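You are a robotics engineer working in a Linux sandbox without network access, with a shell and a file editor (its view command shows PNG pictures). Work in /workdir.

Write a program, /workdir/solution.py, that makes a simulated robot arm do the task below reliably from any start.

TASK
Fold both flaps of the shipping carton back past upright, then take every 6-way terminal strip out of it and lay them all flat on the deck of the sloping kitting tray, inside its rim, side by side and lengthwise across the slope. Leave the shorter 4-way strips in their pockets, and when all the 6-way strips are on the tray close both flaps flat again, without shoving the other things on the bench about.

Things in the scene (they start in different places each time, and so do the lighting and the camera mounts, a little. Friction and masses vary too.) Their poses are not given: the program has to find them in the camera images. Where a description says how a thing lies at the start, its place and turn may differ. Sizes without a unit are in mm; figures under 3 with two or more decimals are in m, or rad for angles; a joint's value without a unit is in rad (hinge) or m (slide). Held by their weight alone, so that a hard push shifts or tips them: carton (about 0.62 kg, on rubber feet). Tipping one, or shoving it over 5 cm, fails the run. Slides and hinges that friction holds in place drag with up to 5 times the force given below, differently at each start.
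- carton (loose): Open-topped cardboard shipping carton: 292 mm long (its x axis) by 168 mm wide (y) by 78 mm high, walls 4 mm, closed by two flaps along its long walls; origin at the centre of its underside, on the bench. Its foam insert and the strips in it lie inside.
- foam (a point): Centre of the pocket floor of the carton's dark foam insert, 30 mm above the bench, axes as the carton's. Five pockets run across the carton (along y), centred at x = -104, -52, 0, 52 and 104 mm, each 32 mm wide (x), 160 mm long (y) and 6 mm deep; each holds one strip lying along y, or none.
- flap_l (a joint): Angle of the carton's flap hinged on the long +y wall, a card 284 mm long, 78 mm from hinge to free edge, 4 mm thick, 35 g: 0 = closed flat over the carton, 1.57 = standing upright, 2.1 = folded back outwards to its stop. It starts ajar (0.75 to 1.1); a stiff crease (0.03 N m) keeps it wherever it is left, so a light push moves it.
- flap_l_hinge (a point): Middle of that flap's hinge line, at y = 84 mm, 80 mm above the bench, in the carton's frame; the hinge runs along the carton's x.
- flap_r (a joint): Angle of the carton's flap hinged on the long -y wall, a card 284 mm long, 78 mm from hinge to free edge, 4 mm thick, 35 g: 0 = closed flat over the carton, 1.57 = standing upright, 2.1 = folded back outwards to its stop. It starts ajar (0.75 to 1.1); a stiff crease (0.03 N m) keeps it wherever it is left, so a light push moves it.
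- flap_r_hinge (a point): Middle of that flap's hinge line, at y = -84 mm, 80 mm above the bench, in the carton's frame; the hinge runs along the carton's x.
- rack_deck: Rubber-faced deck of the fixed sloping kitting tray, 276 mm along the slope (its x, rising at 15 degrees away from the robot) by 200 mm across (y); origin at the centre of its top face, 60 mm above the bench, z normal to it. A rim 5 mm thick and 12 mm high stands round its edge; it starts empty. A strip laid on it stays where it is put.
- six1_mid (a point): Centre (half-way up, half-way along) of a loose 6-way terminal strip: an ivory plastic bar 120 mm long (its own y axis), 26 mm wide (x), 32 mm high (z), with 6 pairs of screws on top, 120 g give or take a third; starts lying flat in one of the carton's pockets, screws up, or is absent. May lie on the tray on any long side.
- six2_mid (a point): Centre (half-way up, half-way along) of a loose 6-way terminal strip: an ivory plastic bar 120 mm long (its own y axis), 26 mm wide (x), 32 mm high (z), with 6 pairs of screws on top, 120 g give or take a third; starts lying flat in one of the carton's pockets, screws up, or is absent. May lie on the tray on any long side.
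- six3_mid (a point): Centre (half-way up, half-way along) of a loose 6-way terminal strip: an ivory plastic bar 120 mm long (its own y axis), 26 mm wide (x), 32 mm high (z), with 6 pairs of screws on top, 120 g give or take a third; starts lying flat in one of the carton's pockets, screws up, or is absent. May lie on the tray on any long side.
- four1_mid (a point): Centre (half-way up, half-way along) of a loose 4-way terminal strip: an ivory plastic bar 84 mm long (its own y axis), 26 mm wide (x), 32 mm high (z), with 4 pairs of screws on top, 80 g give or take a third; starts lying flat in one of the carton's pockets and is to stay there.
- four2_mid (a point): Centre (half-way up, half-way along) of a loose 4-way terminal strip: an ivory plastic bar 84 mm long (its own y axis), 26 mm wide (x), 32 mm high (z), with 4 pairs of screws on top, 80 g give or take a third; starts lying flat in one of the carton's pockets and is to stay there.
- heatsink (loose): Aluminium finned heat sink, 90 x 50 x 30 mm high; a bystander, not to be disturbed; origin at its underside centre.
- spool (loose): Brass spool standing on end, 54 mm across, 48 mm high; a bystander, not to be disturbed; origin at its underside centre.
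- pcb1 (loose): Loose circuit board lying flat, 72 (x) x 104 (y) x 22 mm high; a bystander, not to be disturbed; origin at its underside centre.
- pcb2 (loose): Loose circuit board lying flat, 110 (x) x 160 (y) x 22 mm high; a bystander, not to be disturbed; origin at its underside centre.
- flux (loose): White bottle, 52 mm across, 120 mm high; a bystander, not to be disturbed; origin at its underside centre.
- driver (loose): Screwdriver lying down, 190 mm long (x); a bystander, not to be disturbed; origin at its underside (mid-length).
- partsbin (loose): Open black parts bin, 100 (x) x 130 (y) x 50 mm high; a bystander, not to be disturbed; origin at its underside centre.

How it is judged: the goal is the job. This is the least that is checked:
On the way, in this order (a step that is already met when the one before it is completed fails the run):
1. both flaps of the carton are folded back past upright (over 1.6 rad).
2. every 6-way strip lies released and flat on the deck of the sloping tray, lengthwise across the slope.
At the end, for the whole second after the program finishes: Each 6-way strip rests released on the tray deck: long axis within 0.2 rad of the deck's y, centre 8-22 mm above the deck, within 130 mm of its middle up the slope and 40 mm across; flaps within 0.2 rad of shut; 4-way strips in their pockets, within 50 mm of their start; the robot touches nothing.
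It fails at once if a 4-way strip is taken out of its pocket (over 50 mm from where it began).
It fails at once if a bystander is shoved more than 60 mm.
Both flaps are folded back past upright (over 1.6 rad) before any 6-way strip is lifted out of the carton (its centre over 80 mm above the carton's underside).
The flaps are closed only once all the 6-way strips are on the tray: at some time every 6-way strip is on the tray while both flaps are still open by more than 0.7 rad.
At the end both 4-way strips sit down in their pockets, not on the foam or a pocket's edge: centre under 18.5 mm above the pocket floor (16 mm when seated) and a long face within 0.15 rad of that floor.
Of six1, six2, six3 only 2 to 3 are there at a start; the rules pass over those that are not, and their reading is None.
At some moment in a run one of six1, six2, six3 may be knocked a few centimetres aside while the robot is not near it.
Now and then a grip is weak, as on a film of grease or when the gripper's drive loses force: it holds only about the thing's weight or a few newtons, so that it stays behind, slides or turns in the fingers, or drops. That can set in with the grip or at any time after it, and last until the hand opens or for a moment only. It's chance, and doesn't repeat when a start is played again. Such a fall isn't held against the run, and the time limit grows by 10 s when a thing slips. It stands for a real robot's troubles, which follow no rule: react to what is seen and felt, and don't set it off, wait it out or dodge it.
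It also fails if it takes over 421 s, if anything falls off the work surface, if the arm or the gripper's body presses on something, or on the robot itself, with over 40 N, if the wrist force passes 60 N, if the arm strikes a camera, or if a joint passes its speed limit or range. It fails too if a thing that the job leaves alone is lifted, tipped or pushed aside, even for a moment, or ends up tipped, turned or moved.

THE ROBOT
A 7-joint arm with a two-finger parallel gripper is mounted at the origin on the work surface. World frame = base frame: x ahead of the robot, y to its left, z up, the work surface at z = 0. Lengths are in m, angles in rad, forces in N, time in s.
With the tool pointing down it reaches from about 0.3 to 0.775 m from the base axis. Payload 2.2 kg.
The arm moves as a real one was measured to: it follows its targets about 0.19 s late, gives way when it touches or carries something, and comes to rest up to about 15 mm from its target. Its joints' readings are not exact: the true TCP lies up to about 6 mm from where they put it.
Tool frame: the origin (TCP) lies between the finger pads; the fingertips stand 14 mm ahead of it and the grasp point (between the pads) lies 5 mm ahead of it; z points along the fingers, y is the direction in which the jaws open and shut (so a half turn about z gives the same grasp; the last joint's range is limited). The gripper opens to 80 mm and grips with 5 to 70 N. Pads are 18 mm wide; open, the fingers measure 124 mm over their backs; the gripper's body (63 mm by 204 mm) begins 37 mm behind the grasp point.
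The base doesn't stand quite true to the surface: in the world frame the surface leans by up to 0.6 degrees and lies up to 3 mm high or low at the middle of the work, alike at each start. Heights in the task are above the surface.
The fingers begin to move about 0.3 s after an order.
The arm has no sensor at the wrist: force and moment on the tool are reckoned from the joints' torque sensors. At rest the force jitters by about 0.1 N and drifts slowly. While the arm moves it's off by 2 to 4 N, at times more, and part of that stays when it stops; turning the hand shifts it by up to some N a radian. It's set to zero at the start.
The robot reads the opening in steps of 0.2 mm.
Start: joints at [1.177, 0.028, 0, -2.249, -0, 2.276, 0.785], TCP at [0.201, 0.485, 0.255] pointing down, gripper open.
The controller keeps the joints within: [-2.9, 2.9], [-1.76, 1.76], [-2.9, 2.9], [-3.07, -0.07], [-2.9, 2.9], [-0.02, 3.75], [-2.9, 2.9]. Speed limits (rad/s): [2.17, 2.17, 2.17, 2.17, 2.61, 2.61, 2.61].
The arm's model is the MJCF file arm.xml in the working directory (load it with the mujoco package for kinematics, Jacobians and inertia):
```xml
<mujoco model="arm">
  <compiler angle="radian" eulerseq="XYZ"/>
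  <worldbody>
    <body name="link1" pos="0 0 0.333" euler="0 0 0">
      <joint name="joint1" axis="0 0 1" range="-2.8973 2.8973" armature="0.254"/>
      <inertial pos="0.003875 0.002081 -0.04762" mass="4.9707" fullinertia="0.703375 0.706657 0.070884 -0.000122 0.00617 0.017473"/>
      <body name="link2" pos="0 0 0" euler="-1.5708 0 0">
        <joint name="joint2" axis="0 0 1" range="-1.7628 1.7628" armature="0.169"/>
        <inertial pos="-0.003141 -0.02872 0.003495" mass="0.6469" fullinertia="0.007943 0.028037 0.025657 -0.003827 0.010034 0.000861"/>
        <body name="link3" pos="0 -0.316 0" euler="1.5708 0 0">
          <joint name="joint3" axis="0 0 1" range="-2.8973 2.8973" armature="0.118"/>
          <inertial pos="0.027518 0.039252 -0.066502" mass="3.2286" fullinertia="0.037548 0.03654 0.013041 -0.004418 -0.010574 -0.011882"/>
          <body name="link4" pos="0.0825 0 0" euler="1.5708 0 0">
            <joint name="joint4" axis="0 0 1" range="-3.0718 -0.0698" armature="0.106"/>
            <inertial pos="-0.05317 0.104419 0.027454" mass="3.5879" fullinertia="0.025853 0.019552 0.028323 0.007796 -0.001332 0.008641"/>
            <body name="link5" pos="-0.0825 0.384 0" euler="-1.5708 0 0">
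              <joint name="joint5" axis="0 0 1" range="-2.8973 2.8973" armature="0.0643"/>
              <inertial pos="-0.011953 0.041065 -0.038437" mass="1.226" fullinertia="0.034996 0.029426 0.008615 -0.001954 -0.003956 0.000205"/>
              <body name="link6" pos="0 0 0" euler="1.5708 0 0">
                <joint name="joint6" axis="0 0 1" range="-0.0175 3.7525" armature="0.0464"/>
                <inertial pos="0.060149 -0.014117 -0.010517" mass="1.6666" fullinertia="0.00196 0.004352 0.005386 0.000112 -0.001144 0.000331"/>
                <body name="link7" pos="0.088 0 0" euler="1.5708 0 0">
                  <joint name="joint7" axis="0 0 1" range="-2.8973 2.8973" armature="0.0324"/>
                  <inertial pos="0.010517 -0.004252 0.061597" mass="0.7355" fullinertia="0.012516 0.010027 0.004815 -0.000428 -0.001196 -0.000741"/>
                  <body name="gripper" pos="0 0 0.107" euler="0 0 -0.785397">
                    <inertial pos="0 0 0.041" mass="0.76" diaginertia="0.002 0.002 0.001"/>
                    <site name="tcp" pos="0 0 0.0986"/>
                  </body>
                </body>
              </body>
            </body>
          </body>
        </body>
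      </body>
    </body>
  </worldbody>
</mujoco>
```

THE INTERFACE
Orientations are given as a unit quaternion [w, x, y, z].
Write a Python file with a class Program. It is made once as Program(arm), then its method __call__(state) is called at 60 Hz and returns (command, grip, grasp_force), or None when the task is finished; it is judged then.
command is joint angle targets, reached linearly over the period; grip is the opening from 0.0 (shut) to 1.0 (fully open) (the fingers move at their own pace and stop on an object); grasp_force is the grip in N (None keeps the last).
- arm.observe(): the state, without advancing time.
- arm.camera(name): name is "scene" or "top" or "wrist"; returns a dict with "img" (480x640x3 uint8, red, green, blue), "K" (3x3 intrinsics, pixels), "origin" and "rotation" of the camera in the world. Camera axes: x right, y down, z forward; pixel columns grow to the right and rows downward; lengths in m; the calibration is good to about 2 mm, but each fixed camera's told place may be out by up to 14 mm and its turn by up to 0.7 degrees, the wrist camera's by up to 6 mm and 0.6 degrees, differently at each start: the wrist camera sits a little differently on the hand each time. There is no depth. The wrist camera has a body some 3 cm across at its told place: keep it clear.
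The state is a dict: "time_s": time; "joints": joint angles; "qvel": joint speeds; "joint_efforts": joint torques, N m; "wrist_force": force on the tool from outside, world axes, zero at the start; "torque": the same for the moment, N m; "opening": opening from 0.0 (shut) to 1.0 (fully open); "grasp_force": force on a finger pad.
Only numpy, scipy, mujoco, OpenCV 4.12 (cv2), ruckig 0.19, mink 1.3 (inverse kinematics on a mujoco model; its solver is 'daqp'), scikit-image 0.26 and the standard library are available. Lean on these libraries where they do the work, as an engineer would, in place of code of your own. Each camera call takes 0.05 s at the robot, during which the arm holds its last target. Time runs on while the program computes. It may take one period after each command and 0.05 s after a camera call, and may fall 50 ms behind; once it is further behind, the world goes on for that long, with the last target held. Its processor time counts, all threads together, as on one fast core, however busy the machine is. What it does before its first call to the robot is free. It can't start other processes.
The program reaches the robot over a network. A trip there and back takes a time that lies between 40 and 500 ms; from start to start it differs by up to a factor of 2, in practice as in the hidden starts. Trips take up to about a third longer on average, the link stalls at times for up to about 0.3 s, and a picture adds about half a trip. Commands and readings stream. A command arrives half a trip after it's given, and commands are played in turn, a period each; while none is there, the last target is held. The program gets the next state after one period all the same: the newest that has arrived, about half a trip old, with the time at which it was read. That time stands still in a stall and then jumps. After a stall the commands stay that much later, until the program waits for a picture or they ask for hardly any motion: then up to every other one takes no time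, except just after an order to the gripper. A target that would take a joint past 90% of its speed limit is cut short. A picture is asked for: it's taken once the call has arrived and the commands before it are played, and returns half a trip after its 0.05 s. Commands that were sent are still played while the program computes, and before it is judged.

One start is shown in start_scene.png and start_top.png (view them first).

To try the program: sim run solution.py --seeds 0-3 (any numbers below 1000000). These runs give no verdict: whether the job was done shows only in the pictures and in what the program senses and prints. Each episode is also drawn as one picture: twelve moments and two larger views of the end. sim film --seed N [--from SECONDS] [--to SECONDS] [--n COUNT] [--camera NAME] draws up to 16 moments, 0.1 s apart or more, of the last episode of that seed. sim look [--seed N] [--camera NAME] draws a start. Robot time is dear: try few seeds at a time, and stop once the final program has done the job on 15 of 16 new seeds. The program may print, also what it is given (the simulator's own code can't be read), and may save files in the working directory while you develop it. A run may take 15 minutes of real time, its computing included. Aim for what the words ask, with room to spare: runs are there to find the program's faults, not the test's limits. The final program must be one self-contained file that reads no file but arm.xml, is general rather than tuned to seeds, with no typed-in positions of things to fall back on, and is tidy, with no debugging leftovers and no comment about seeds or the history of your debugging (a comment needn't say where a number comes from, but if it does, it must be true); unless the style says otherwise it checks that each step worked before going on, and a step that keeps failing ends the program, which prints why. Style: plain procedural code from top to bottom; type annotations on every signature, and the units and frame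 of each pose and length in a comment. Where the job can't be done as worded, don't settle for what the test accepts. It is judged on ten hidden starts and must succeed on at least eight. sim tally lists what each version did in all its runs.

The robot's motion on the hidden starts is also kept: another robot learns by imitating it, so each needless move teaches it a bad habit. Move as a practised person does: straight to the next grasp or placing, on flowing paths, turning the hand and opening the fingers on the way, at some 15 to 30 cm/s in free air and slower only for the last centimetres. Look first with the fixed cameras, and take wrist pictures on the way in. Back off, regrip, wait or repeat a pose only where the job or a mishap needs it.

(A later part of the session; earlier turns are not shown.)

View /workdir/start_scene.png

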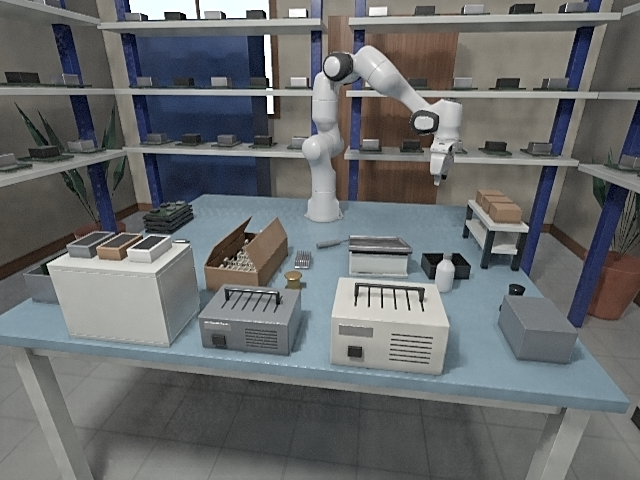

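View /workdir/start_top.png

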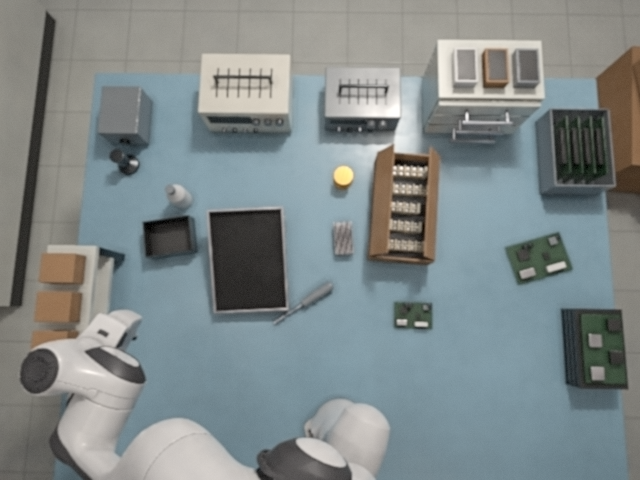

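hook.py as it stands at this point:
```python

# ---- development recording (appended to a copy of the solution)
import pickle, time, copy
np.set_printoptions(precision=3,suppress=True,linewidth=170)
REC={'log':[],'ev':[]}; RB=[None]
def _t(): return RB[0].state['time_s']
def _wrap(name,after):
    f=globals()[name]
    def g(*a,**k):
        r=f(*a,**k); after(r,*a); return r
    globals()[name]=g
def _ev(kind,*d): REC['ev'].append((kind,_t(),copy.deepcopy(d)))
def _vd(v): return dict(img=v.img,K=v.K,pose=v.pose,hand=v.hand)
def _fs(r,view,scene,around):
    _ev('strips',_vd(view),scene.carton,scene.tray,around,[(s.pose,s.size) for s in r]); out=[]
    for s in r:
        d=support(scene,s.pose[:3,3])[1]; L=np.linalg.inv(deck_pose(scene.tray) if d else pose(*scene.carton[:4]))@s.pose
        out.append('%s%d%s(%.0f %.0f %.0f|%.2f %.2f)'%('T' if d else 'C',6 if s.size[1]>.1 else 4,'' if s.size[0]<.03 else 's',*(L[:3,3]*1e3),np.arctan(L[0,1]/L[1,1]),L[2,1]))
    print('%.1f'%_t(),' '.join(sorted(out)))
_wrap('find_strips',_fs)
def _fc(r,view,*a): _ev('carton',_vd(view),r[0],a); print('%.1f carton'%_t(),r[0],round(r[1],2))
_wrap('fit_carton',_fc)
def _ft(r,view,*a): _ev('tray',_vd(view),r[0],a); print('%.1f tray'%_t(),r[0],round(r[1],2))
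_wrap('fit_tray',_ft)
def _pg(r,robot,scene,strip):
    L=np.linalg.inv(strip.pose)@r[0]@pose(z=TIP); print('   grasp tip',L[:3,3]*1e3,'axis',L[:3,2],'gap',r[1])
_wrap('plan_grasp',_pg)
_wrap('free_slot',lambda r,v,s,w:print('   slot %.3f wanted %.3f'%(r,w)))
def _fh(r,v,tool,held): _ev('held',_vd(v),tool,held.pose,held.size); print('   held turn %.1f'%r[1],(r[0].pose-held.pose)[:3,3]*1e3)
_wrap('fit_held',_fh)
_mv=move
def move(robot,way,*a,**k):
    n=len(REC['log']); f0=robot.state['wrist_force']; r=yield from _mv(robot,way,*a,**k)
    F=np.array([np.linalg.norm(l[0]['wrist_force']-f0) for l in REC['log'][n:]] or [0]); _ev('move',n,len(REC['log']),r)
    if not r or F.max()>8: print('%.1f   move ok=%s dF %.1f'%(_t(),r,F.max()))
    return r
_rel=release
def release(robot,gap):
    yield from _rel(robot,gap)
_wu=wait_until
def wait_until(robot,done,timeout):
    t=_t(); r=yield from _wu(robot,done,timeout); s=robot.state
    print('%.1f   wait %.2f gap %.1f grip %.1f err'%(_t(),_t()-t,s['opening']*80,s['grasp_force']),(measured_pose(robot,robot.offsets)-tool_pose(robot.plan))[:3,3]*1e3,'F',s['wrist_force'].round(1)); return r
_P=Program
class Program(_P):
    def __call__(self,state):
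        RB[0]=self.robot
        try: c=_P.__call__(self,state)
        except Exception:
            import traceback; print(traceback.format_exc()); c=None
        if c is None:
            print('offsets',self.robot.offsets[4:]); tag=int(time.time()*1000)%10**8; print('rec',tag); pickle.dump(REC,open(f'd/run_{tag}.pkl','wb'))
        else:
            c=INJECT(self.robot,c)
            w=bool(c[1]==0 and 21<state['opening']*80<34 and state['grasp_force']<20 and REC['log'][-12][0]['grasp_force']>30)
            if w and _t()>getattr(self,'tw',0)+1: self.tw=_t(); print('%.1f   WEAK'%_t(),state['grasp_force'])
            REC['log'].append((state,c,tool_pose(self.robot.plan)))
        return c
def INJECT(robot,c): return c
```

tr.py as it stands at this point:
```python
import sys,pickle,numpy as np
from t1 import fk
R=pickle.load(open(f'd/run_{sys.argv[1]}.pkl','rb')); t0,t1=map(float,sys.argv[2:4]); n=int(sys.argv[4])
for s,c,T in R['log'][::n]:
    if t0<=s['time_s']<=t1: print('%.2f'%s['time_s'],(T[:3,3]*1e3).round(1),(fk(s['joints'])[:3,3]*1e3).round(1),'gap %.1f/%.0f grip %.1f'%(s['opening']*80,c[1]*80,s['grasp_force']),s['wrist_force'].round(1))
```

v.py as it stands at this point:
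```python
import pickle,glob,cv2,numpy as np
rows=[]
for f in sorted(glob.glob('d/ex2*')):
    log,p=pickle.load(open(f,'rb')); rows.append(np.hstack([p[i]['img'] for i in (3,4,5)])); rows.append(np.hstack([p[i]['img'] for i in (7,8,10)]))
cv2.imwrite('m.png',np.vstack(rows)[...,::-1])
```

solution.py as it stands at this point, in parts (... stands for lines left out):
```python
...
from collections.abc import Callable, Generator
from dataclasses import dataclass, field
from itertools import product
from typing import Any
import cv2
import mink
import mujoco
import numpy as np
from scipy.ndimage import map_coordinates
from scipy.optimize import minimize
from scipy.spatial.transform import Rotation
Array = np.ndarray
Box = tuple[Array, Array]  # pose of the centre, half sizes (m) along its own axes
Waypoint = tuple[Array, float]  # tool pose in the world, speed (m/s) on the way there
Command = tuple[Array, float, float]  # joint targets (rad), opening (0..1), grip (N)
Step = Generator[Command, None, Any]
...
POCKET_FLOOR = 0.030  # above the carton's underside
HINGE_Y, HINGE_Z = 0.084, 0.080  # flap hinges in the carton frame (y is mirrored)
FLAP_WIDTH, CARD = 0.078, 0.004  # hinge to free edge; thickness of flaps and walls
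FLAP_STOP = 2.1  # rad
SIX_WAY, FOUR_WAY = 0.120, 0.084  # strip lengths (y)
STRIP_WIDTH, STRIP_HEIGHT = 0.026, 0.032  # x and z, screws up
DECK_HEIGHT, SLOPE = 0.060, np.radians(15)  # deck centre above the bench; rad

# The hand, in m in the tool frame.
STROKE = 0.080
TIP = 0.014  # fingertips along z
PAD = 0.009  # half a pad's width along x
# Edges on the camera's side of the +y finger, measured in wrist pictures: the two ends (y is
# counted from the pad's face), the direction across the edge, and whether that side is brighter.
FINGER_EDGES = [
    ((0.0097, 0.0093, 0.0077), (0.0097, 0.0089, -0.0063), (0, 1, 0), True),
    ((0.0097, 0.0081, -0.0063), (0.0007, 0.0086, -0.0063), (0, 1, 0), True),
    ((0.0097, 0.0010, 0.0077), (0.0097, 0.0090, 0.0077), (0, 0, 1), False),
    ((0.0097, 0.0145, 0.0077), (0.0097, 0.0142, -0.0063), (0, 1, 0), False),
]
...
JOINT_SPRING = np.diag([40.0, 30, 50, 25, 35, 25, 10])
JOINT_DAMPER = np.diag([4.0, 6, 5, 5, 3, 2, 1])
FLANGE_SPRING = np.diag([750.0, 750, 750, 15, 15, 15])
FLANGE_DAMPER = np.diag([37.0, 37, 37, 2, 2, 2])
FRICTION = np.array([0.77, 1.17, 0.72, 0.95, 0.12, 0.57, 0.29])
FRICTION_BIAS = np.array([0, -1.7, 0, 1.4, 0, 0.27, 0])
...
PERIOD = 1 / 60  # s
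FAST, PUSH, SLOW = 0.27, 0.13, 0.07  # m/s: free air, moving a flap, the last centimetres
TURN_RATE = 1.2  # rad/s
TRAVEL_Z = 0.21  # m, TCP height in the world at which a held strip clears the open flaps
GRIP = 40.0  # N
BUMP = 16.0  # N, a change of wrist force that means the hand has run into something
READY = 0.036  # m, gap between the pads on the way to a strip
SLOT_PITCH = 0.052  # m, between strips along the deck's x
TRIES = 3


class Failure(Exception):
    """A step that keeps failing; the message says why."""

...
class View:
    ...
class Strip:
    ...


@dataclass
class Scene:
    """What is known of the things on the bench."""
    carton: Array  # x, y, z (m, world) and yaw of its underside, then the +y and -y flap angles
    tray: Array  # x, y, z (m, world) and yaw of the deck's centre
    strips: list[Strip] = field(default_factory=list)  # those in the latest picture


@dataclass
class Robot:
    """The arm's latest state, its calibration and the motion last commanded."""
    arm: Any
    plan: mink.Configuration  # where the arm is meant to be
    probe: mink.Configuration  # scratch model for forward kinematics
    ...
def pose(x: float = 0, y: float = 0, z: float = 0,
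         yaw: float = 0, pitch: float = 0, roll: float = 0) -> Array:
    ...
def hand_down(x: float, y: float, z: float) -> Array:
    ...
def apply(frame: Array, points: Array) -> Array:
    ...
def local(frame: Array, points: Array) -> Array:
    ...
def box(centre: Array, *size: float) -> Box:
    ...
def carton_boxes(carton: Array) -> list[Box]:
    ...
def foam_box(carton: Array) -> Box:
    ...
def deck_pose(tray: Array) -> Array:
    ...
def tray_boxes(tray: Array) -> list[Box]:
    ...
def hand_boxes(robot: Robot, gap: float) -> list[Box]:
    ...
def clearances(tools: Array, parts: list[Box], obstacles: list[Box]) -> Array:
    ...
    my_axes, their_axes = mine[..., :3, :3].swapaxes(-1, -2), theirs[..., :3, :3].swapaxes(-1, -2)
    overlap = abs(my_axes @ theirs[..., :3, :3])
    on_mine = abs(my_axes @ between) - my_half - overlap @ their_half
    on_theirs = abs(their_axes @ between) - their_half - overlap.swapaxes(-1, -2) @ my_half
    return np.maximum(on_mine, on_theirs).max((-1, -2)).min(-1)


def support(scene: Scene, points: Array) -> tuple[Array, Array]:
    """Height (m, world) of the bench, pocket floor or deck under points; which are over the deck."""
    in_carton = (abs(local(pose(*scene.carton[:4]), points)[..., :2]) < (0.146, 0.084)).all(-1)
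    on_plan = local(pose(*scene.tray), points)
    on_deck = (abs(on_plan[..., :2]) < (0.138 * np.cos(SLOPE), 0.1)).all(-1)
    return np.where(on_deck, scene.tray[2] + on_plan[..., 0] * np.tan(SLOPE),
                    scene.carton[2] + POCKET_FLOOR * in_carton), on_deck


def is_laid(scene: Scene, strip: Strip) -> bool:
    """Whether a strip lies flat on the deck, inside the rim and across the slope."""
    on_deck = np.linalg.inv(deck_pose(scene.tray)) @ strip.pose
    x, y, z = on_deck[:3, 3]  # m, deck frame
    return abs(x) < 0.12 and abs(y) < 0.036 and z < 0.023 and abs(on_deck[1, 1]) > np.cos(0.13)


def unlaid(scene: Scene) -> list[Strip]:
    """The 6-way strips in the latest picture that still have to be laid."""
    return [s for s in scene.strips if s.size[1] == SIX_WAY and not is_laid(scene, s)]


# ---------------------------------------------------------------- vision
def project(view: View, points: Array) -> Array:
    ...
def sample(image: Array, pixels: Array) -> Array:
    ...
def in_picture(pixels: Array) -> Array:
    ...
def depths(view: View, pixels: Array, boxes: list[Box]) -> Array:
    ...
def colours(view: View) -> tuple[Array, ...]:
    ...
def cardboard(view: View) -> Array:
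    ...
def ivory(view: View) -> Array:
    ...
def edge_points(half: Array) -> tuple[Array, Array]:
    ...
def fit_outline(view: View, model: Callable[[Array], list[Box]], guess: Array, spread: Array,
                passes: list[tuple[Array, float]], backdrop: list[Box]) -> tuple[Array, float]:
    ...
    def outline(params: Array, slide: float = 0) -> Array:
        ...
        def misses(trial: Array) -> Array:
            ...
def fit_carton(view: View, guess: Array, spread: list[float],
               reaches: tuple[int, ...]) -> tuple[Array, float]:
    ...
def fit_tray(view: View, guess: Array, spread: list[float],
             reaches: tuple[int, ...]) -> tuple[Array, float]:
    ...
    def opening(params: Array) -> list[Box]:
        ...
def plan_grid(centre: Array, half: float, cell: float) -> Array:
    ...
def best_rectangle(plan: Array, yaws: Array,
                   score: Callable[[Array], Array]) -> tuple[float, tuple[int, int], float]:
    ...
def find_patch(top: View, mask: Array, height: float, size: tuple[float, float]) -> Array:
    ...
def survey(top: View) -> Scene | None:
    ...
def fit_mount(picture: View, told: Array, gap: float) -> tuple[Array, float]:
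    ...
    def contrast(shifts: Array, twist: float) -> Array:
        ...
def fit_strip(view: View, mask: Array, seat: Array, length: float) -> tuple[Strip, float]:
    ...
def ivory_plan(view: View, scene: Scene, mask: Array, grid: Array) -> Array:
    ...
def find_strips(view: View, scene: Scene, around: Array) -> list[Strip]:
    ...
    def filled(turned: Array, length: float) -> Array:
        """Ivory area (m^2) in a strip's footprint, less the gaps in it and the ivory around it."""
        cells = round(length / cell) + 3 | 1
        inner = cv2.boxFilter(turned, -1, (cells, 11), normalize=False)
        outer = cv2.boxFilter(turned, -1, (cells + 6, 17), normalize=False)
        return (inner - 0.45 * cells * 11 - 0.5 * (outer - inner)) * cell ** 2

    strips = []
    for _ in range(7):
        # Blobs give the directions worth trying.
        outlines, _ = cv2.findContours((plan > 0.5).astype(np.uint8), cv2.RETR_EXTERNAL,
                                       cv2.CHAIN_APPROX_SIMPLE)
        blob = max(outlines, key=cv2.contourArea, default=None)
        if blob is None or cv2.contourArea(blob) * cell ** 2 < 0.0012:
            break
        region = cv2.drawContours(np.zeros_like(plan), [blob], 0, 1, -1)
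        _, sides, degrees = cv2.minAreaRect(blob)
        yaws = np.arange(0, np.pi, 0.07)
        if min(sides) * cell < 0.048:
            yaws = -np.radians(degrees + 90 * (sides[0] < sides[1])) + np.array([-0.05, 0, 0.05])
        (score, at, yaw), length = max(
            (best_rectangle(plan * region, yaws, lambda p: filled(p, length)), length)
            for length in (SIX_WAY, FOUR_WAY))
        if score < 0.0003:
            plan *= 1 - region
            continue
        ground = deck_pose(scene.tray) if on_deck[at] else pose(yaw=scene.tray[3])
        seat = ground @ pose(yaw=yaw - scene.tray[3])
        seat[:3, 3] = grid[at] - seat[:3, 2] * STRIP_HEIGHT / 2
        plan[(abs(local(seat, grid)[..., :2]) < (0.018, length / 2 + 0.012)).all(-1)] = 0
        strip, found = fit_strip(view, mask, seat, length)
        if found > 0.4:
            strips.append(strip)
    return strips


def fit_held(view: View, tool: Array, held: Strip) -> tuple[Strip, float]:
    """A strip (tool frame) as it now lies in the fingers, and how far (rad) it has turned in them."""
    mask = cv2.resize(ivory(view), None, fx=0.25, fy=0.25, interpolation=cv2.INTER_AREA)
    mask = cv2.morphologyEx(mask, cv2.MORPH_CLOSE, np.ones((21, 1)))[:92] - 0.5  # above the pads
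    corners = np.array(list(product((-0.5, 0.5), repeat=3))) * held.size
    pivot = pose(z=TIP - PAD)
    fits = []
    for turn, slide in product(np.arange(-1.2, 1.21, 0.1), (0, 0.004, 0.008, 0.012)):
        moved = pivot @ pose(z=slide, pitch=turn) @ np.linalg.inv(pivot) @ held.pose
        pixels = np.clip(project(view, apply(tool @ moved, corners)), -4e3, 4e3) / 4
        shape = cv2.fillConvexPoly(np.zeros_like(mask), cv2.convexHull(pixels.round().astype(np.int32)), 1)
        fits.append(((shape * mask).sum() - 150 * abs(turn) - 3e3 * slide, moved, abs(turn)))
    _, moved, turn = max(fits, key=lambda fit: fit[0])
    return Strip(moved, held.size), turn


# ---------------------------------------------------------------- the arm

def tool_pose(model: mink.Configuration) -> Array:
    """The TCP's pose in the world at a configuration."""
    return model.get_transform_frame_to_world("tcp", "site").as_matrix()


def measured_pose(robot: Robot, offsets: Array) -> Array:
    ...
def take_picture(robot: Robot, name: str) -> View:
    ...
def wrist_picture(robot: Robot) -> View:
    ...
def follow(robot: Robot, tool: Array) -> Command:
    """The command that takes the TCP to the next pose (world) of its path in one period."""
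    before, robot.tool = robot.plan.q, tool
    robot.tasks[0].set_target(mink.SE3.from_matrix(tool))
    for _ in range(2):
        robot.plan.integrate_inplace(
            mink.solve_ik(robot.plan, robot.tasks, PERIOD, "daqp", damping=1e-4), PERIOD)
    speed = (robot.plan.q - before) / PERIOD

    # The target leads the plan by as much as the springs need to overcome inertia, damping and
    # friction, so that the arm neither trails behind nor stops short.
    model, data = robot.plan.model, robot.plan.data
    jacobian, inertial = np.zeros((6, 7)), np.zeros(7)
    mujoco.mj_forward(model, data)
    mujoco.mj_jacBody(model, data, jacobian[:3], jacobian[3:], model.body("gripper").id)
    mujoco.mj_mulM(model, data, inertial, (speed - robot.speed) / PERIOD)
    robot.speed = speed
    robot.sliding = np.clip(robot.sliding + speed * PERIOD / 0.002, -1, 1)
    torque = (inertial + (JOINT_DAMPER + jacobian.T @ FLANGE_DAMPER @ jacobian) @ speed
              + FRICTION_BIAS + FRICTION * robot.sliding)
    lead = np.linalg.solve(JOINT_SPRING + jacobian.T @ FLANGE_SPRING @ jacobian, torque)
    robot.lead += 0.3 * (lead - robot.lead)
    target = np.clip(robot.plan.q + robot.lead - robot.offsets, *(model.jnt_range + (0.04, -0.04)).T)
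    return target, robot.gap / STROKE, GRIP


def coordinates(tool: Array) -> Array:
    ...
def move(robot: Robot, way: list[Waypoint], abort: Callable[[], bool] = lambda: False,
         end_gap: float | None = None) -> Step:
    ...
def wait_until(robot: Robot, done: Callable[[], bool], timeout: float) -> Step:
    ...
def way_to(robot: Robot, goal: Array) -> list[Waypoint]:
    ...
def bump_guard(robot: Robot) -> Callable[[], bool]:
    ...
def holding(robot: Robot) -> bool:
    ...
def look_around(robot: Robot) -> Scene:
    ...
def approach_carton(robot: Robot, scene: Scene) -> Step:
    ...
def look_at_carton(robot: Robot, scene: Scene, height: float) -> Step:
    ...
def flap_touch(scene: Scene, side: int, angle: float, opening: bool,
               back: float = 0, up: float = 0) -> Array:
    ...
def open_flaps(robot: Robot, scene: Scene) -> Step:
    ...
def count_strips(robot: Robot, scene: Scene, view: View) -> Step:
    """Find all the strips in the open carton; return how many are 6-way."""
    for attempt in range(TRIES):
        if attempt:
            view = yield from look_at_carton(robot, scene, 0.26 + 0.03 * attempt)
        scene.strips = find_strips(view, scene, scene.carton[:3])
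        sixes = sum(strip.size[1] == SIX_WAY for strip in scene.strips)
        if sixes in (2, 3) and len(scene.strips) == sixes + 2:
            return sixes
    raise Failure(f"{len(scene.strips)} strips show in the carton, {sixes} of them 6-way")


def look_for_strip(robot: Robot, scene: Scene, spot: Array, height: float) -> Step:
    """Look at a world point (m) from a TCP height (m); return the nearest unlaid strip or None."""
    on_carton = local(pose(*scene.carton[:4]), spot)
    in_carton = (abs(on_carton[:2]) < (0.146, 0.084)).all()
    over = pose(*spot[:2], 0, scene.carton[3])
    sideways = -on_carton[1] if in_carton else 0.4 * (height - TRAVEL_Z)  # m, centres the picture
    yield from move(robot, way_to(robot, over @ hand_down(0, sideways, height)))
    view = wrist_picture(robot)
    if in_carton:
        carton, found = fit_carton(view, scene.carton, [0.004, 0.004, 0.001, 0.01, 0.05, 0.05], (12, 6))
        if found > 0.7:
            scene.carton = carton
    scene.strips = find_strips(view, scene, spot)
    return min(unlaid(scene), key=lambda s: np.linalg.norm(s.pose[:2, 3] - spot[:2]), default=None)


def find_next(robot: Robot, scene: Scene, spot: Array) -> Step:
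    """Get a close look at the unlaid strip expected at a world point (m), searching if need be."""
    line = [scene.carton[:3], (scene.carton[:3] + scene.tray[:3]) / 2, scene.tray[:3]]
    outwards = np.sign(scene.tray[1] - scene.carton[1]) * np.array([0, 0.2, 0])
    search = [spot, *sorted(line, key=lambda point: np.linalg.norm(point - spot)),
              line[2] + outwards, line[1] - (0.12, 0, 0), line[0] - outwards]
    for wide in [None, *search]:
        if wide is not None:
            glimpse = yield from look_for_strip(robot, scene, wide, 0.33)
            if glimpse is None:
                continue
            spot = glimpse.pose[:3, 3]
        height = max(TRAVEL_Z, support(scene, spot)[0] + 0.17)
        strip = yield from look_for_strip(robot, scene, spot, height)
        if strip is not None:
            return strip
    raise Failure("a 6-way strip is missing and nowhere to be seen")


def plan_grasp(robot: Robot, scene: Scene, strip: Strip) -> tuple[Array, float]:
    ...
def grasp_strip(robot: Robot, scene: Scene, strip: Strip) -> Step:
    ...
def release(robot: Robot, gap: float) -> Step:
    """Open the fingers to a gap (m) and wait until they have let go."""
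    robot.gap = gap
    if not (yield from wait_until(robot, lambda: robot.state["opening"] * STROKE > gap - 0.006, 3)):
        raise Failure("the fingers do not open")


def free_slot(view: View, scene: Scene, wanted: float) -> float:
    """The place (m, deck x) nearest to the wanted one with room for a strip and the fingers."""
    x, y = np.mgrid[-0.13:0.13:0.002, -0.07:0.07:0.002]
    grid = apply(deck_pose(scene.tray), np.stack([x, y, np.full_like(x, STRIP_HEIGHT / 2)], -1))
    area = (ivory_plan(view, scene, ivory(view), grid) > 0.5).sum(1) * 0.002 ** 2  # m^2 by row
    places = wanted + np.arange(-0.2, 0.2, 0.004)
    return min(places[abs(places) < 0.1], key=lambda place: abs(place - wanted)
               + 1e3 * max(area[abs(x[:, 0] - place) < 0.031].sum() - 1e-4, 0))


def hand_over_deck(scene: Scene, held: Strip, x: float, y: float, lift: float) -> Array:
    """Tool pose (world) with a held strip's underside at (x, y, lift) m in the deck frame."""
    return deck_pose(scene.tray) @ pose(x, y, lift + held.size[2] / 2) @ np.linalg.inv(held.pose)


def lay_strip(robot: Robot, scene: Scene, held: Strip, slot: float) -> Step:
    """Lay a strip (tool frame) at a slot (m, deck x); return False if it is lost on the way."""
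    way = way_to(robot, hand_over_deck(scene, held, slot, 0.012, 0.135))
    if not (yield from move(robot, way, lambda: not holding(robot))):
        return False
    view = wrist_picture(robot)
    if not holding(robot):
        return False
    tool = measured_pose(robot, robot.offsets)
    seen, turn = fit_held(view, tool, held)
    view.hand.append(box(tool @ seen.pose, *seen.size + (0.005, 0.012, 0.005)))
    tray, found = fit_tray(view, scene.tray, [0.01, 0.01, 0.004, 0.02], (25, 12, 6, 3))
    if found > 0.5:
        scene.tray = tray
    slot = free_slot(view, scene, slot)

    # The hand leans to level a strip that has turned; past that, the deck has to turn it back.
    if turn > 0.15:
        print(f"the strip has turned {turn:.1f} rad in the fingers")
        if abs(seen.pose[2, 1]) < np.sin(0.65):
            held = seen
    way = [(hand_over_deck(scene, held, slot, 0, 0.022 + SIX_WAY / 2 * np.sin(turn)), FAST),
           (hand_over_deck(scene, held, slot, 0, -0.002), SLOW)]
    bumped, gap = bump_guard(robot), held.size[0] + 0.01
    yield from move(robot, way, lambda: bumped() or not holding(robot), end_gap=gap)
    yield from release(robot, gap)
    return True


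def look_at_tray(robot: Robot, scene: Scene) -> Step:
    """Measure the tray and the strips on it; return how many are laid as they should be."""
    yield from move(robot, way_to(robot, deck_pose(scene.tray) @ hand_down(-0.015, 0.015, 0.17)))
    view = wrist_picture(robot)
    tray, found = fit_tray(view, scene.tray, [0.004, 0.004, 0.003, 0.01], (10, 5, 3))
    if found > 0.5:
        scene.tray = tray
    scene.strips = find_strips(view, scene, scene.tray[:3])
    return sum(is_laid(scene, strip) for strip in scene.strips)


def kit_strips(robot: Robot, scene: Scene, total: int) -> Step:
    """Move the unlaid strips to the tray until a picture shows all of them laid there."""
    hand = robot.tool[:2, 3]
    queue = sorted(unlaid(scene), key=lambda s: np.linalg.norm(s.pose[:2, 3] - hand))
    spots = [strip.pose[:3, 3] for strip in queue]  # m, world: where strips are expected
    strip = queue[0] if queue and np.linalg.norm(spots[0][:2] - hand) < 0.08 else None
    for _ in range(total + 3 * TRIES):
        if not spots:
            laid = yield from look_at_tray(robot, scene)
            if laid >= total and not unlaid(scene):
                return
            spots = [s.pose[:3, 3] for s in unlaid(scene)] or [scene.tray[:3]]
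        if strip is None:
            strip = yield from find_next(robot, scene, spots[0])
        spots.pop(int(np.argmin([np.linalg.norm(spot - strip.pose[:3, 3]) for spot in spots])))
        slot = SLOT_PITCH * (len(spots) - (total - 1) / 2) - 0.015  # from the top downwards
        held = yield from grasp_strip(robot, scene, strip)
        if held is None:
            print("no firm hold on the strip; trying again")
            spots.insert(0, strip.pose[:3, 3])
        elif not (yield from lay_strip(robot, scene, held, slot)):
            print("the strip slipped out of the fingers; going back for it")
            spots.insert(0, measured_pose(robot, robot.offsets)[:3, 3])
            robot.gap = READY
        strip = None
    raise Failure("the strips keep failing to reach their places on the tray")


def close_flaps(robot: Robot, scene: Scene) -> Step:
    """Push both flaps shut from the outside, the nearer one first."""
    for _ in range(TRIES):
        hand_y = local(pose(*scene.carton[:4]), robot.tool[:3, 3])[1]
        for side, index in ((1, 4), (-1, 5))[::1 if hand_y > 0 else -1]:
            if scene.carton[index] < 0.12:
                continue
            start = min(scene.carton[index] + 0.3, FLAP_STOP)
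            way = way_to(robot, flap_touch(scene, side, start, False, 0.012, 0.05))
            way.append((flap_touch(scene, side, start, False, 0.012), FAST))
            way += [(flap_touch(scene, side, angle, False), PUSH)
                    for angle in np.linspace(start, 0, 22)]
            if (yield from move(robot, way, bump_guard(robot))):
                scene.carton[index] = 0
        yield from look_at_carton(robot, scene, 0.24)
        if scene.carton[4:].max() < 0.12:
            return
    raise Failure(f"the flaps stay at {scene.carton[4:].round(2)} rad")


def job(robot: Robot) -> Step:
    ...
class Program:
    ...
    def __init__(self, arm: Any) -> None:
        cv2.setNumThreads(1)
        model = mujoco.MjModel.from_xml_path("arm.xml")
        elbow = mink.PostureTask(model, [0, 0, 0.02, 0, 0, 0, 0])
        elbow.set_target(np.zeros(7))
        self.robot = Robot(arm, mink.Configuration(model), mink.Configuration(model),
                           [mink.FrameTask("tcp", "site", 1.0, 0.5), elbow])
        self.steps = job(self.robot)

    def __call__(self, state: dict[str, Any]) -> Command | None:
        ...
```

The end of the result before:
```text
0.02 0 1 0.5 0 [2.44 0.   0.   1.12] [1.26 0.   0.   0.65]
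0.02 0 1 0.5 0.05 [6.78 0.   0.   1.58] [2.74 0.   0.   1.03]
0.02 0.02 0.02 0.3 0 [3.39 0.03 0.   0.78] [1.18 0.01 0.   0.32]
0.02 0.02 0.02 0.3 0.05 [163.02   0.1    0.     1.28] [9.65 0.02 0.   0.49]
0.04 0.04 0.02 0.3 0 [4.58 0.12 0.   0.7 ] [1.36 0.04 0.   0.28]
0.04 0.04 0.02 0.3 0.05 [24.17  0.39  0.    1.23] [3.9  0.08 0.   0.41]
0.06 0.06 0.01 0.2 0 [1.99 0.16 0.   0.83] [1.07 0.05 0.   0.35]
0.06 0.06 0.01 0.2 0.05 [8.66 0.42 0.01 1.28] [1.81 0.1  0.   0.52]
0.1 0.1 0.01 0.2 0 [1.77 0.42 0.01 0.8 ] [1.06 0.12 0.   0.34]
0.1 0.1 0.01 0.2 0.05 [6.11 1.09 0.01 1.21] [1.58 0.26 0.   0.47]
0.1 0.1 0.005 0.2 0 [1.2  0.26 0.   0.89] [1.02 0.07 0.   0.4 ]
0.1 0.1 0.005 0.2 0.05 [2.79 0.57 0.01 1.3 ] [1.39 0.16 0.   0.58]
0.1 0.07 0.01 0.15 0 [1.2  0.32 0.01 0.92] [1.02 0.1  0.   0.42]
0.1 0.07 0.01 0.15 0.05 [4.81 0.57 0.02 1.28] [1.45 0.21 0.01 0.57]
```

```bash
cd /workdir; python - <<'E'
s=open('solution.py').read()
s=s.replace('''        elbow = mink.PostureTask(model, [0, 0, 0.02, 0, 0, 0, 0])
        elbow.set_target(np.zeros(7))
''','''        # Joints 3 and 5 move reluctantly and drift back to zero, which keeps a straight wrist calm.
        posture = mink.PostureTask(model, [0, 0, 0.1, 0, 0.1, 0, 0], gain=0.005)
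        posture.set_target(np.zeros(7))
''').replace('''1.0, 0.5), elbow])''','''1.0, 0.2), posture])''')
s=s.replace('''    robot.lead += 0.3 * (lead - robot.lead)
''','''    robot.lead += np.clip(0.3 * (lead - robot.lead), -PERIOD, PERIOD)  # at most 1 rad/s
''')
s=s.replace('''  # those in the latest picture
''','''  # those in the latest picture
    slots: list[float] = field(default_factory=list)  # m, deck x of the strips laid so far
''')
s=s.replace("return abs(x) < 0.12 and abs(y) < 0.036 and z < 0.023 and abs(on_deck[1, 1]) > np.cos(0.13)",
"""return (abs(x) < 0.125 and abs(y) < 0.04 and z < 0.023
            and abs(on_deck[0, 1]) < 0.14 and abs(on_deck[2, 1]) < 0.08)""")
s=s.replace('''        if found > 0.4:
            strips.append(strip)
''','''
        # Other things on the bench are ivory too: a strip there has to be whole, clear and alone.
        ends = apply(strip.pose, np.array([[0, 1, 0], [0, -1, 0]]) * (length / 2 + 0.005))
        certain = (found > 0.65 and in_picture(project(view, ends)).all()
                   and region.sum() * cell ** 2 < 0.009 and np.hypot(*seat[:2, 3]) < REACH)
        if certain or (found > 0.4 and height[at] > scene.carton[2]):
            strips.append(strip)
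''')
s=s.replace("STROKE = 0.080\n","STROKE = 0.080\nREACH = 0.775  # from the base axis, pointing down\n")
s=s.replace("SLOT_PITCH = 0.052","SLOT_PITCH = 0.050")
# in-hand estimate: only for masking and for slowing down early
a=s.index("def fit_held"); b=s.index("# ---------------------------------------------------------------- the arm")
s=s[:a]+'''def fit_held(view: View, tool: Array, held: Strip) -> tuple[Array, float]:
    """Roughly where a held strip now is (world pose), and how far (rad) it has turned in the fingers."""
    mask = cv2.resize(ivory(view), None, fx=0.25, fy=0.25, interpolation=cv2.INTER_AREA)
    mask = cv2.morphologyEx(mask, cv2.MORPH_CLOSE, np.ones((31, 1)))[:92] - 0.6  # above the pads
    corners = np.array(list(product((-0.5, 0.5), repeat=3))) * held.size
    pivot = pose(z=TIP - PAD)
    fits = []
    for turn, slide in product(np.arange(-6, 7) * 0.15, np.arange(-2, 3) * 0.003):
        moved = tool @ pivot @ pose(slide, pitch=turn) @ np.linalg.inv(pivot) @ held.pose
        pixels = np.clip(project(view, apply(moved, corners)), -4e3, 4e3) / 4
        hull = cv2.convexHull(pixels.round().astype(np.int32))
        covered = (cv2.fillConvexPoly(np.zeros_like(mask), hull, 1) * mask).sum()
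        fits.append((covered - 200 * abs(turn), moved, abs(turn)))
    return max(fits, key=lambda fit: fit[0])[1:]


'''+s[b:]
a=s.index("def free_slot"); b=s.index("def hand_over_deck")
s=s[:a]+'''def next_slot(scene: Scene, total: int) -> float:
    """Where (m, deck x) the next strip goes: beside the others, filling the row up the slope."""
    # On a near tray the row lies high up, where the wrist is not stretched straight.
    top = np.clip(0.66 - np.hypot(*scene.tray[:2]), 0.03, 0.09)
    if not scene.slots:
        return top - SLOT_PITCH * (total - 1)
    beside = [slot + way * SLOT_PITCH for slot, way in product(scene.slots, (1, -1))]
    return max(beside, key=lambda x: (min(abs(x - slot) for slot in scene.slots) > 0.045,
                                      abs(x) < 0.1, x < top + 0.01, x))


def free_slot(view: View, scene: Scene, wanted: float) -> float:
    """The place (m, deck x) nearest to the wanted one that shows room for a strip and the fingers."""
    x, y = np.mgrid[-0.13:0.13:0.002, -0.07:0.07:0.002]
    grid = apply(deck_pose(scene.tray), np.stack([x, y, np.full_like(x, STRIP_HEIGHT / 2)], -1))
    area = (ivory_plan(view, scene, ivory(view), grid) > 0.5).sum(1) * 0.002 ** 2  # m^2 by row
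    places = wanted + np.arange(-50, 51) * 0.004
    return min(places[abs(places) < 0.105], key=lambda place: abs(place - wanted)
               + 1e3 * max(area[abs(x[:, 0] - place) < 0.031].sum() - 1.5e-4, 0))


'''+s[b:]
a=s.index("def lay_strip"); b=s.index("def look_at_tray")
s=s[:a]+'''def lay_strip(robot: Robot, scene: Scene, held: Strip, slot: float) -> Step:
    """Lay a strip (tool frame) at a slot (m, deck x); return False if it is lost on the way."""
    # The hand comes in from the free side, so that the strip does not hide the slot.
    aside = -0.04 if scene.slots and slot < min(scene.slots) else 0.04  # m
    way = way_to(robot, hand_over_deck(scene, held, slot + aside, 0.012, 0.135))
    if not (yield from move(robot, way, lambda: not holding(robot))):
        return False
    view = wrist_picture(robot)
    if not holding(robot):
        return False
    seen, turn = fit_held(view, measured_pose(robot, robot.offsets), held)
    view.hand.append(box(seen, *held.size + (0.005, 0.016, 0.005)))
    measure_tray(view, scene)
    slot = free_slot(view, scene, slot)

    # A strip that has turned meets the deck early with one end, and the deck turns it back.
    way = [(hand_over_deck(scene, held, slot, 0, 0.04 + SIX_WAY / 2 * np.sin(turn)), FAST),
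           (hand_over_deck(scene, held, slot, 0, -0.002), SLOW)]
    bumped, gap = bump_guard(robot), held.size[0] + 0.01
    landed = yield from move(robot, way, lambda: bumped() or not holding(robot), end_gap=gap)
    if not landed and not holding(robot):
        return False
    yield from release(robot, gap)
    scene.slots.append(slot)
    return True


'''+s[b:]
s=s.replace('''def hand_over_deck''','''def measure_tray(view: View, scene: Scene) -> None:
    """Correct the tray's pose by a wrist picture, if its rim shows there."""
    tray, found = fit_tray(view, scene.tray, [0.01, 0.01, 0.003, 0.02], (25, 12, 6, 3))
    if found > 0.6:
        scene.tray = tray


def hand_over_deck''')
a=s.index("def look_at_tray"); b=s.index("def close_flaps")
s=s[:a]+'''def look_at_tray(robot: Robot, scene: Scene) -> Step:
    """Measure the tray and the strips on it."""
    yield from move(robot, way_to(robot, deck_pose(scene.tray) @ hand_down(0.02, 0.015, 0.18)))
    view = wrist_picture(robot)
    measure_tray(view, scene)
    scene.strips = find_strips(view, scene, scene.tray[:3])
    scene.slots = [local(deck_pose(scene.tray), strip.pose[:3, 3])[0] for strip in scene.strips
                   if strip.size[1] == SIX_WAY and is_laid(scene, strip)]


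def kit_strips(robot: Robot, scene: Scene, total: int) -> Step:
    """Move the unlaid strips to the tray until a picture shows all of them laid there."""
    hand = robot.tool[:2, 3]
    queue = sorted(unlaid(scene), key=lambda s: np.linalg.norm(s.pose[:2, 3] - hand))
    spots = [strip.pose[:3, 3] for strip in queue]  # m, world: where strips are expected
    strip = queue[0] if queue and np.linalg.norm(spots[0][:2] - hand) < 0.08 else None
    for _ in range(total + 3 * TRIES):
        if not spots:
            yield from look_at_tray(robot, scene)
            if len(scene.slots) >= total:
                return
            spots = [s.pose[:3, 3] for s in unlaid(scene)[:1]] or [scene.tray[:3]]
        if strip is None:
            strip = yield from find_next(robot, scene, spots[0], total)
        if strip is None:
            spots.pop(0)
            continue
        spots.pop(int(np.argmin([np.linalg.norm(spot - strip.pose[:3, 3]) for spot in spots])))
        held = yield from grasp_strip(robot, scene, strip)
        if held is None:
            print("no firm hold on the strip; trying again")
            spots.insert(0, strip.pose[:3, 3])
        elif not (yield from lay_strip(robot, scene, held, next_slot(scene, total))):
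            print("the strip slipped out of the fingers; going back for it")
            spots.insert(0, measured_pose(robot, robot.offsets)[:3, 3])
            robot.gap = READY
        strip = None
    raise Failure("the strips keep failing to reach their places on the tray")


'''+s[b:]
s=s.replace("for angle in np.linspace(start, 0, 22)]","for angle in np.linspace(start, -0.05, 22)]")
open('solution.py','w').write(s)
E
grep -n "def find_next" -A20 solution.py
```

```text
797:def find_next(robot: Robot, scene: Scene, spot: Array) -> Step:
798-    """Get a close look at the unlaid strip expected at a world point (m), searching if need be."""
799-    line = [scene.carton[:3], (scene.carton[:3] + scene.tray[:3]) / 2, scene.tray[:3]]
800-    outwards = np.sign(scene.tray[1] - scene.carton[1]) * np.array([0, 0.2, 0])
801-    search = [spot, *sorted(line, key=lambda point: np.linalg.norm(point - spot)),
802-              line[2] + outwards, line[1] - (0.12, 0, 0), line[0] - outwards]
803-    for wide in [None, *search]:
804-        if wide is not None:
805-            glimpse = yield from look_for_strip(robot, scene, wide, 0.33)
806-            if glimpse is None:
807-                continue
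808-            spot = glimpse.pose[:3, 3]
809-        height = max(TRAVEL_Z, support(scene, spot)[0] + 0.17)
810-        strip = yield from look_for_strip(robot, scene, spot, height)
811-        if strip is not None:
812-            return strip
813-    raise Failure("a 6-way strip is missing and nowhere to be seen")
814-
815-
816-def plan_grasp(robot: Robot, scene: Scene, strip: Strip) -> tuple[Array, float]:
817-    """The tool pose (world) and finger gap (m) that take a strip deep, central and with room."""
```

```bash
cd /workdir; python - <<'E'
s=open('solution.py').read()
a=s.index("def look_for_strip"); b=s.index("def plan_grasp")
s=s[:a]+'''def look_for_strip(robot: Robot, scene: Scene, spot: Array, rise: float) -> Step:
    """Look at a world point (m) from rise (m) above the usual height; return the nearest unlaid strip."""
    on_carton = local(pose(*scene.carton[:4]), spot)
    in_carton = (abs(on_carton[:2]) < (0.146, 0.084)).all()
    sideways = -on_carton[1] if in_carton else 0.4 * rise  # m, centres the picture
    height = max(TRAVEL_Z, support(scene, spot)[0] + 0.17) + rise
    goal = pose(*spot[:2], 0, scene.carton[3]) @ hand_down(0, sideways, height)
    yield from move(robot, way_to(robot, goal))
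    view = wrist_picture(robot)
    if in_carton:
        carton, found = fit_carton(view, scene.carton, [0.004, 0.004, 0.001, 0.01, 0.05, 0.05], (12, 6))
        if found > 0.7:
            scene.carton = carton
    scene.strips = find_strips(view, scene, spot)
    return min(unlaid(scene), key=lambda s: np.linalg.norm(s.pose[:2, 3] - spot[:2]), default=None)


def under_hand(robot: Robot, strip: Strip) -> bool:
    """Whether a strip lies nearly enough below the hand to be taken without a closer look."""
    return np.linalg.norm(strip.pose[:2, 3] - robot.tool[:2, 3]) < 0.075


def find_next(robot: Robot, scene: Scene, spot: Array) -> Step:
    """Get a close look at the unlaid strip expected at a world point (m), searching if need be.

    Return None if it turns out to lie on the tray as it should.
    """
    middle = (scene.carton[:3] + scene.tray[:3]) / 2
    outwards = np.sign(scene.tray[1] - scene.carton[1]) * np.array([0, 0.17, 0])
    places = sorted([scene.carton[:3], middle, scene.tray[:3]], key=lambda p: np.linalg.norm(p - spot))
    places += [scene.tray[:3] + outwards, middle - (0.12, 0, 0), scene.carton[:3] - outwards]
    for place, rise in [(spot, 0), (spot, 0.12)] + [(place, 0.12) for place in places]:
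        strip = yield from look_for_strip(robot, scene, place, rise)
        if strip is not None and (rise or not under_hand(robot, strip)):
            strip = yield from look_for_strip(robot, scene, strip.pose[:3, 3], 0)
        if strip is not None:
            return strip
        if len(laid_slots(scene)) > len(scene.slots):
            scene.slots = laid_slots(scene)
            return None
    raise Failure("a 6-way strip is missing and nowhere to be seen")


'''+s[b:]
s=s.replace("find_next(robot, scene, spots[0], total)","find_next(robot, scene, spots[0])")
s=s.replace('''    scene.slots = [local(deck_pose(scene.tray), strip.pose[:3, 3])[0] for strip in scene.strips
                   if strip.size[1] == SIX_WAY and is_laid(scene, strip)]
''','''    scene.slots = laid_slots(scene)
''')
s=s.replace('''def unlaid(''','''def laid_slots(scene: Scene) -> list[float]:
    """Where (m, deck x) the latest picture shows 6-way strips laid."""
    return [local(deck_pose(scene.tray), s.pose[:3, 3])[0] for s in scene.strips
            if s.size[1] == SIX_WAY and is_laid(scene, s)]


def unlaid(''')
s=s.replace('''    hand = robot.tool[:2, 3]
    queue = sorted(unlaid(scene), key=lambda s: np.linalg.norm(s.pose[:2, 3] - hand))''','''    queue = sorted(unlaid(scene), key=lambda s: np.linalg.norm(s.pose[:2, 3] - robot.tool[:2, 3]))''')
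s=s.replace("if queue and np.linalg.norm(spots[0][:2] - hand) < 0.08 else None","if queue and under_hand(robot, queue[0]) else None")
s=s.replace('''        scene.strips = find_strips(view, scene, scene.carton[:3])
''','''        scene.strips = [strip for strip in find_strips(view, scene, scene.carton[:3])
                        if over_carton(scene, strip.pose[:3, 3])]
''')
s=s.replace('''    in_carton = (abs(local(pose(*scene.carton[:4]), points)[..., :2]) < (0.146, 0.084)).all(-1)
''','').replace("POCKET_FLOOR * in_carton), on_deck","POCKET_FLOOR * over_carton(scene, points)), on_deck")
s=s.replace('''def support(''','''def over_carton(scene: Scene, points: Array) -> Array:
    """Which world points (m) lie within the carton's footprint."""
    return (abs(local(pose(*scene.carton[:4]), points)[..., :2]) < (0.146, HINGE_Y)).all(-1)


def support(''')
s=s.replace('''    on_carton = local(pose(*scene.carton[:4]), spot)
    in_carton = (abs(on_carton[:2]) < (0.146, 0.084)).all()
    sideways = -on_carton[1] if in_carton else 0.4 * rise  # m, centres the picture
''','''    in_carton = over_carton(scene, spot)
    sideways = -local(pose(*scene.carton[:4]), spot)[1] if in_carton else 0.4 * rise  # m, to centre it
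''')
open('solution.py','w').write(s)
h=open('hook.py').read()
h=h.replace("def _ev(kind,*d): REC['ev'].append((kind,_t(),copy.deepcopy(d)))","""TAG=int(time.time()*1000)%10**8; OUT=open(f'd/run_{TAG}.pkl','wb'); NL=[0]
def _ev(kind,*d):
    if not NL[0] and kind=='move': print('rec',TAG)
    pickle.dump(((kind,_t(),d),REC['log'][NL[0]:]),OUT); NL[0]=len(REC['log']); OUT.flush()""")
h=h.replace("; tag=int(time.time()*1000)%10**8; print('rec',tag); pickle.dump(REC,open(f'd/run_{tag}.pkl','wb'))","; v=take_picture(self.robot,'top'); _ev('end',_vd(v))")
h=h.replace("r[1],(r[0].pose-held.pose)[:3,3]*1e3)","r[1])").replace("turn %.1f","turn %.2f")
open('hook.py','w').write(h)
E
cat > rec.py <<'E'
import pickle
def load(f):
    f=f if '/' in f else f'd/run_{f}.pkl'; h=open(f,'rb'); o=pickle.load(h)
    if isinstance(o,dict): return o
    R={'ev':[],'log':[]}
    while True:
        R['ev'].append(o[0]); R['log']+=o[1]
        try: o=pickle.load(h)
        except Exception: return R
E
sed -i "s/pickle.load(open(f'd\/run_{sys.argv\[1\]}.pkl','rb'))/__import__('rec').load(sys.argv[1])/" show.py tr.py; sed -i "s/pickle.load(open(f,'rb'))/__import__('rec').load(f)/" replay.py; wc solution.py; grep -c "^def " solution.py;  grep "^def " solution.py | sort | uniq -d
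cat solution.py hook.py > dev.py; sim run dev.py --seeds 9-10 > o.txt; grep -vE "wait| tray \[" o.txt
```

```text
 1039  6913 51897 solution.py
68
seed 9: ran (49.22 s, 0.72 s of it while the program computed)
  peaks (forces smoothed over 0.04 s; joint_speed as a share of its limit): {'wrist_N': 18.75, 'joint_speed': 0.38}
  printed:
    0.4 carton [ 0.601 -0.104  0.001  0.053  0.857  0.966] 0.91
    rec 24071778
    4.8 carton [ 0.59  -0.12   0.005  0.096  0.916  1.031 -0.001 -0.023] 0.84
    8.2   move ok=True dF 8.1
    9.8 carton [ 0.587 -0.108  0.004  0.055  2.067  1.951] 0.99
    9.8 C4(0 -11 46|-0.02 0.00) C4(105 5 46|-0.05 -0.00) C6(-104 -4 46|0.03 -0.00) C6(-51 8 46|0.03 -0.00) C6(53 10 46|-0.01 -0.00)
       grasp tip [-0.   0.  -1.5] axis [-0.    -0.1   -0.995] gap 0.036
       held turn 0.15
       slot -0.070 wanted -0.070
    20.3 carton [ 0.588 -0.109  0.004  0.054  2.065  1.951] 0.97
    20.3 C4(-0 -5 46|-0.01 -0.00) C4(105 3 46|-0.03 -0.00) C6(-106 -2 46|0.02 -0.00) C6(52 10 46|0.01 -0.00)
       grasp tip [-0.   0.  -1.5] axis [-0.    -0.1   -0.995] gap 0.036
       held turn 0.15
       slot -0.020 wanted -0.020
    30.5 carton [ 0.588 -0.111  0.004  0.053  2.072  1.951] 1.0
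    30.5 C4(-1 -5 46|-0.04 -0.00) C6(-105 -3 46|0.01 -0.00)
       grasp tip [-1.5 -0.  -5. ] axis [-0. -0. -1.] gap 0.036
    35.3   move ok=True dF 9.5
       held turn 0.15
       slot 0.030 wanted 0.030
    39.9 T6(-21 -2 15|0.01 -0.00) T6(-71 -1 15|0.02 -0.00) T6(31 -2 15|0.00 -0.00)
    47.3 carton [ 0.584 -0.108  0.002  0.054  0.036  0.058] 1.0
    done: 3 strips are on the tray and the carton is closed
    offsets [ 0.026 -0.006  0.029]
seed 10: ran (48.58 s, 0.73 s of it while the program computed)
  peaks (forces smoothed over 0.04 s; joint_speed as a share of its limit): {'wrist_N': 18.7, 'joint_speed': 0.38}
  printed:
    0.3 carton [ 0.522  0.179 -0.    -0.089  0.901  0.827] 0.98
    rec 24071778
    3.7 carton [ 0.525  0.17   0.003 -0.059  0.964  0.846 -0.005 -0.018] 0.93
    9.0 carton [ 0.52   0.178  0.003 -0.086  1.974  1.963] 0.96
    9.0 C4(0 -8 46|-0.01 -0.00) C4(104 -5 46|-0.00 0.00) C6(-103 8 46|0.01 0.00) C6(-52 8 46|0.01 0.00) C6(53 -5 46|0.01 -0.00)
       grasp tip [ 0.  -0.  -1.5] axis [ 0. -0. -1.] gap 0.036
       held turn 0.30
       slot -0.070 wanted -0.070
    19.8 carton [ 0.523  0.176  0.003 -0.093  2.     1.963] 0.96
    19.8 C4(1 -8 46|-0.01 -0.00) C4(105 -5 46|0.01 0.00) C6(-103 8 46|-0.01 -0.00) C6(-51 8 46|0.01 -0.00)
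       grasp tip [ 0.   0.  -1.5] axis [ 0.     0.1   -0.995] gap 0.036
       held turn 0.00
       slot -0.012 wanted -0.020
    26.2   WEAK 14.15410190820694
    30.2 carton [ 0.523  0.176  0.003 -0.092  2.015  1.965] 1.0
    30.2 C4(0 -8 46|-0.01 0.00) C6(-103 8 46|-0.01 -0.00)
       grasp tip [ 1.5 -0.  -5. ] axis [ 0.     0.1   -0.995] gap 0.036
    35.0   move ok=True dF 8.3
       held turn 0.00
       slot 0.038 wanted 0.038
    39.3 T6(-12 5 15|0.01 -0.00) T6(-59 0 15|0.01 0.00) T6(39 4 15|0.00 -0.00)
    46.7 carton [ 0.523  0.177  0.004 -0.089  0.042  0.012] 0.99
    done: 3 strips are on the tray and the carton is closed
    offsets [0.022 0.002 0.018]
seed 9 drawn, picture: /workdir/pics/film_31_9.png
seed 10 drawn, picture: /workdir/pics/film_31_10.png
2 run
```

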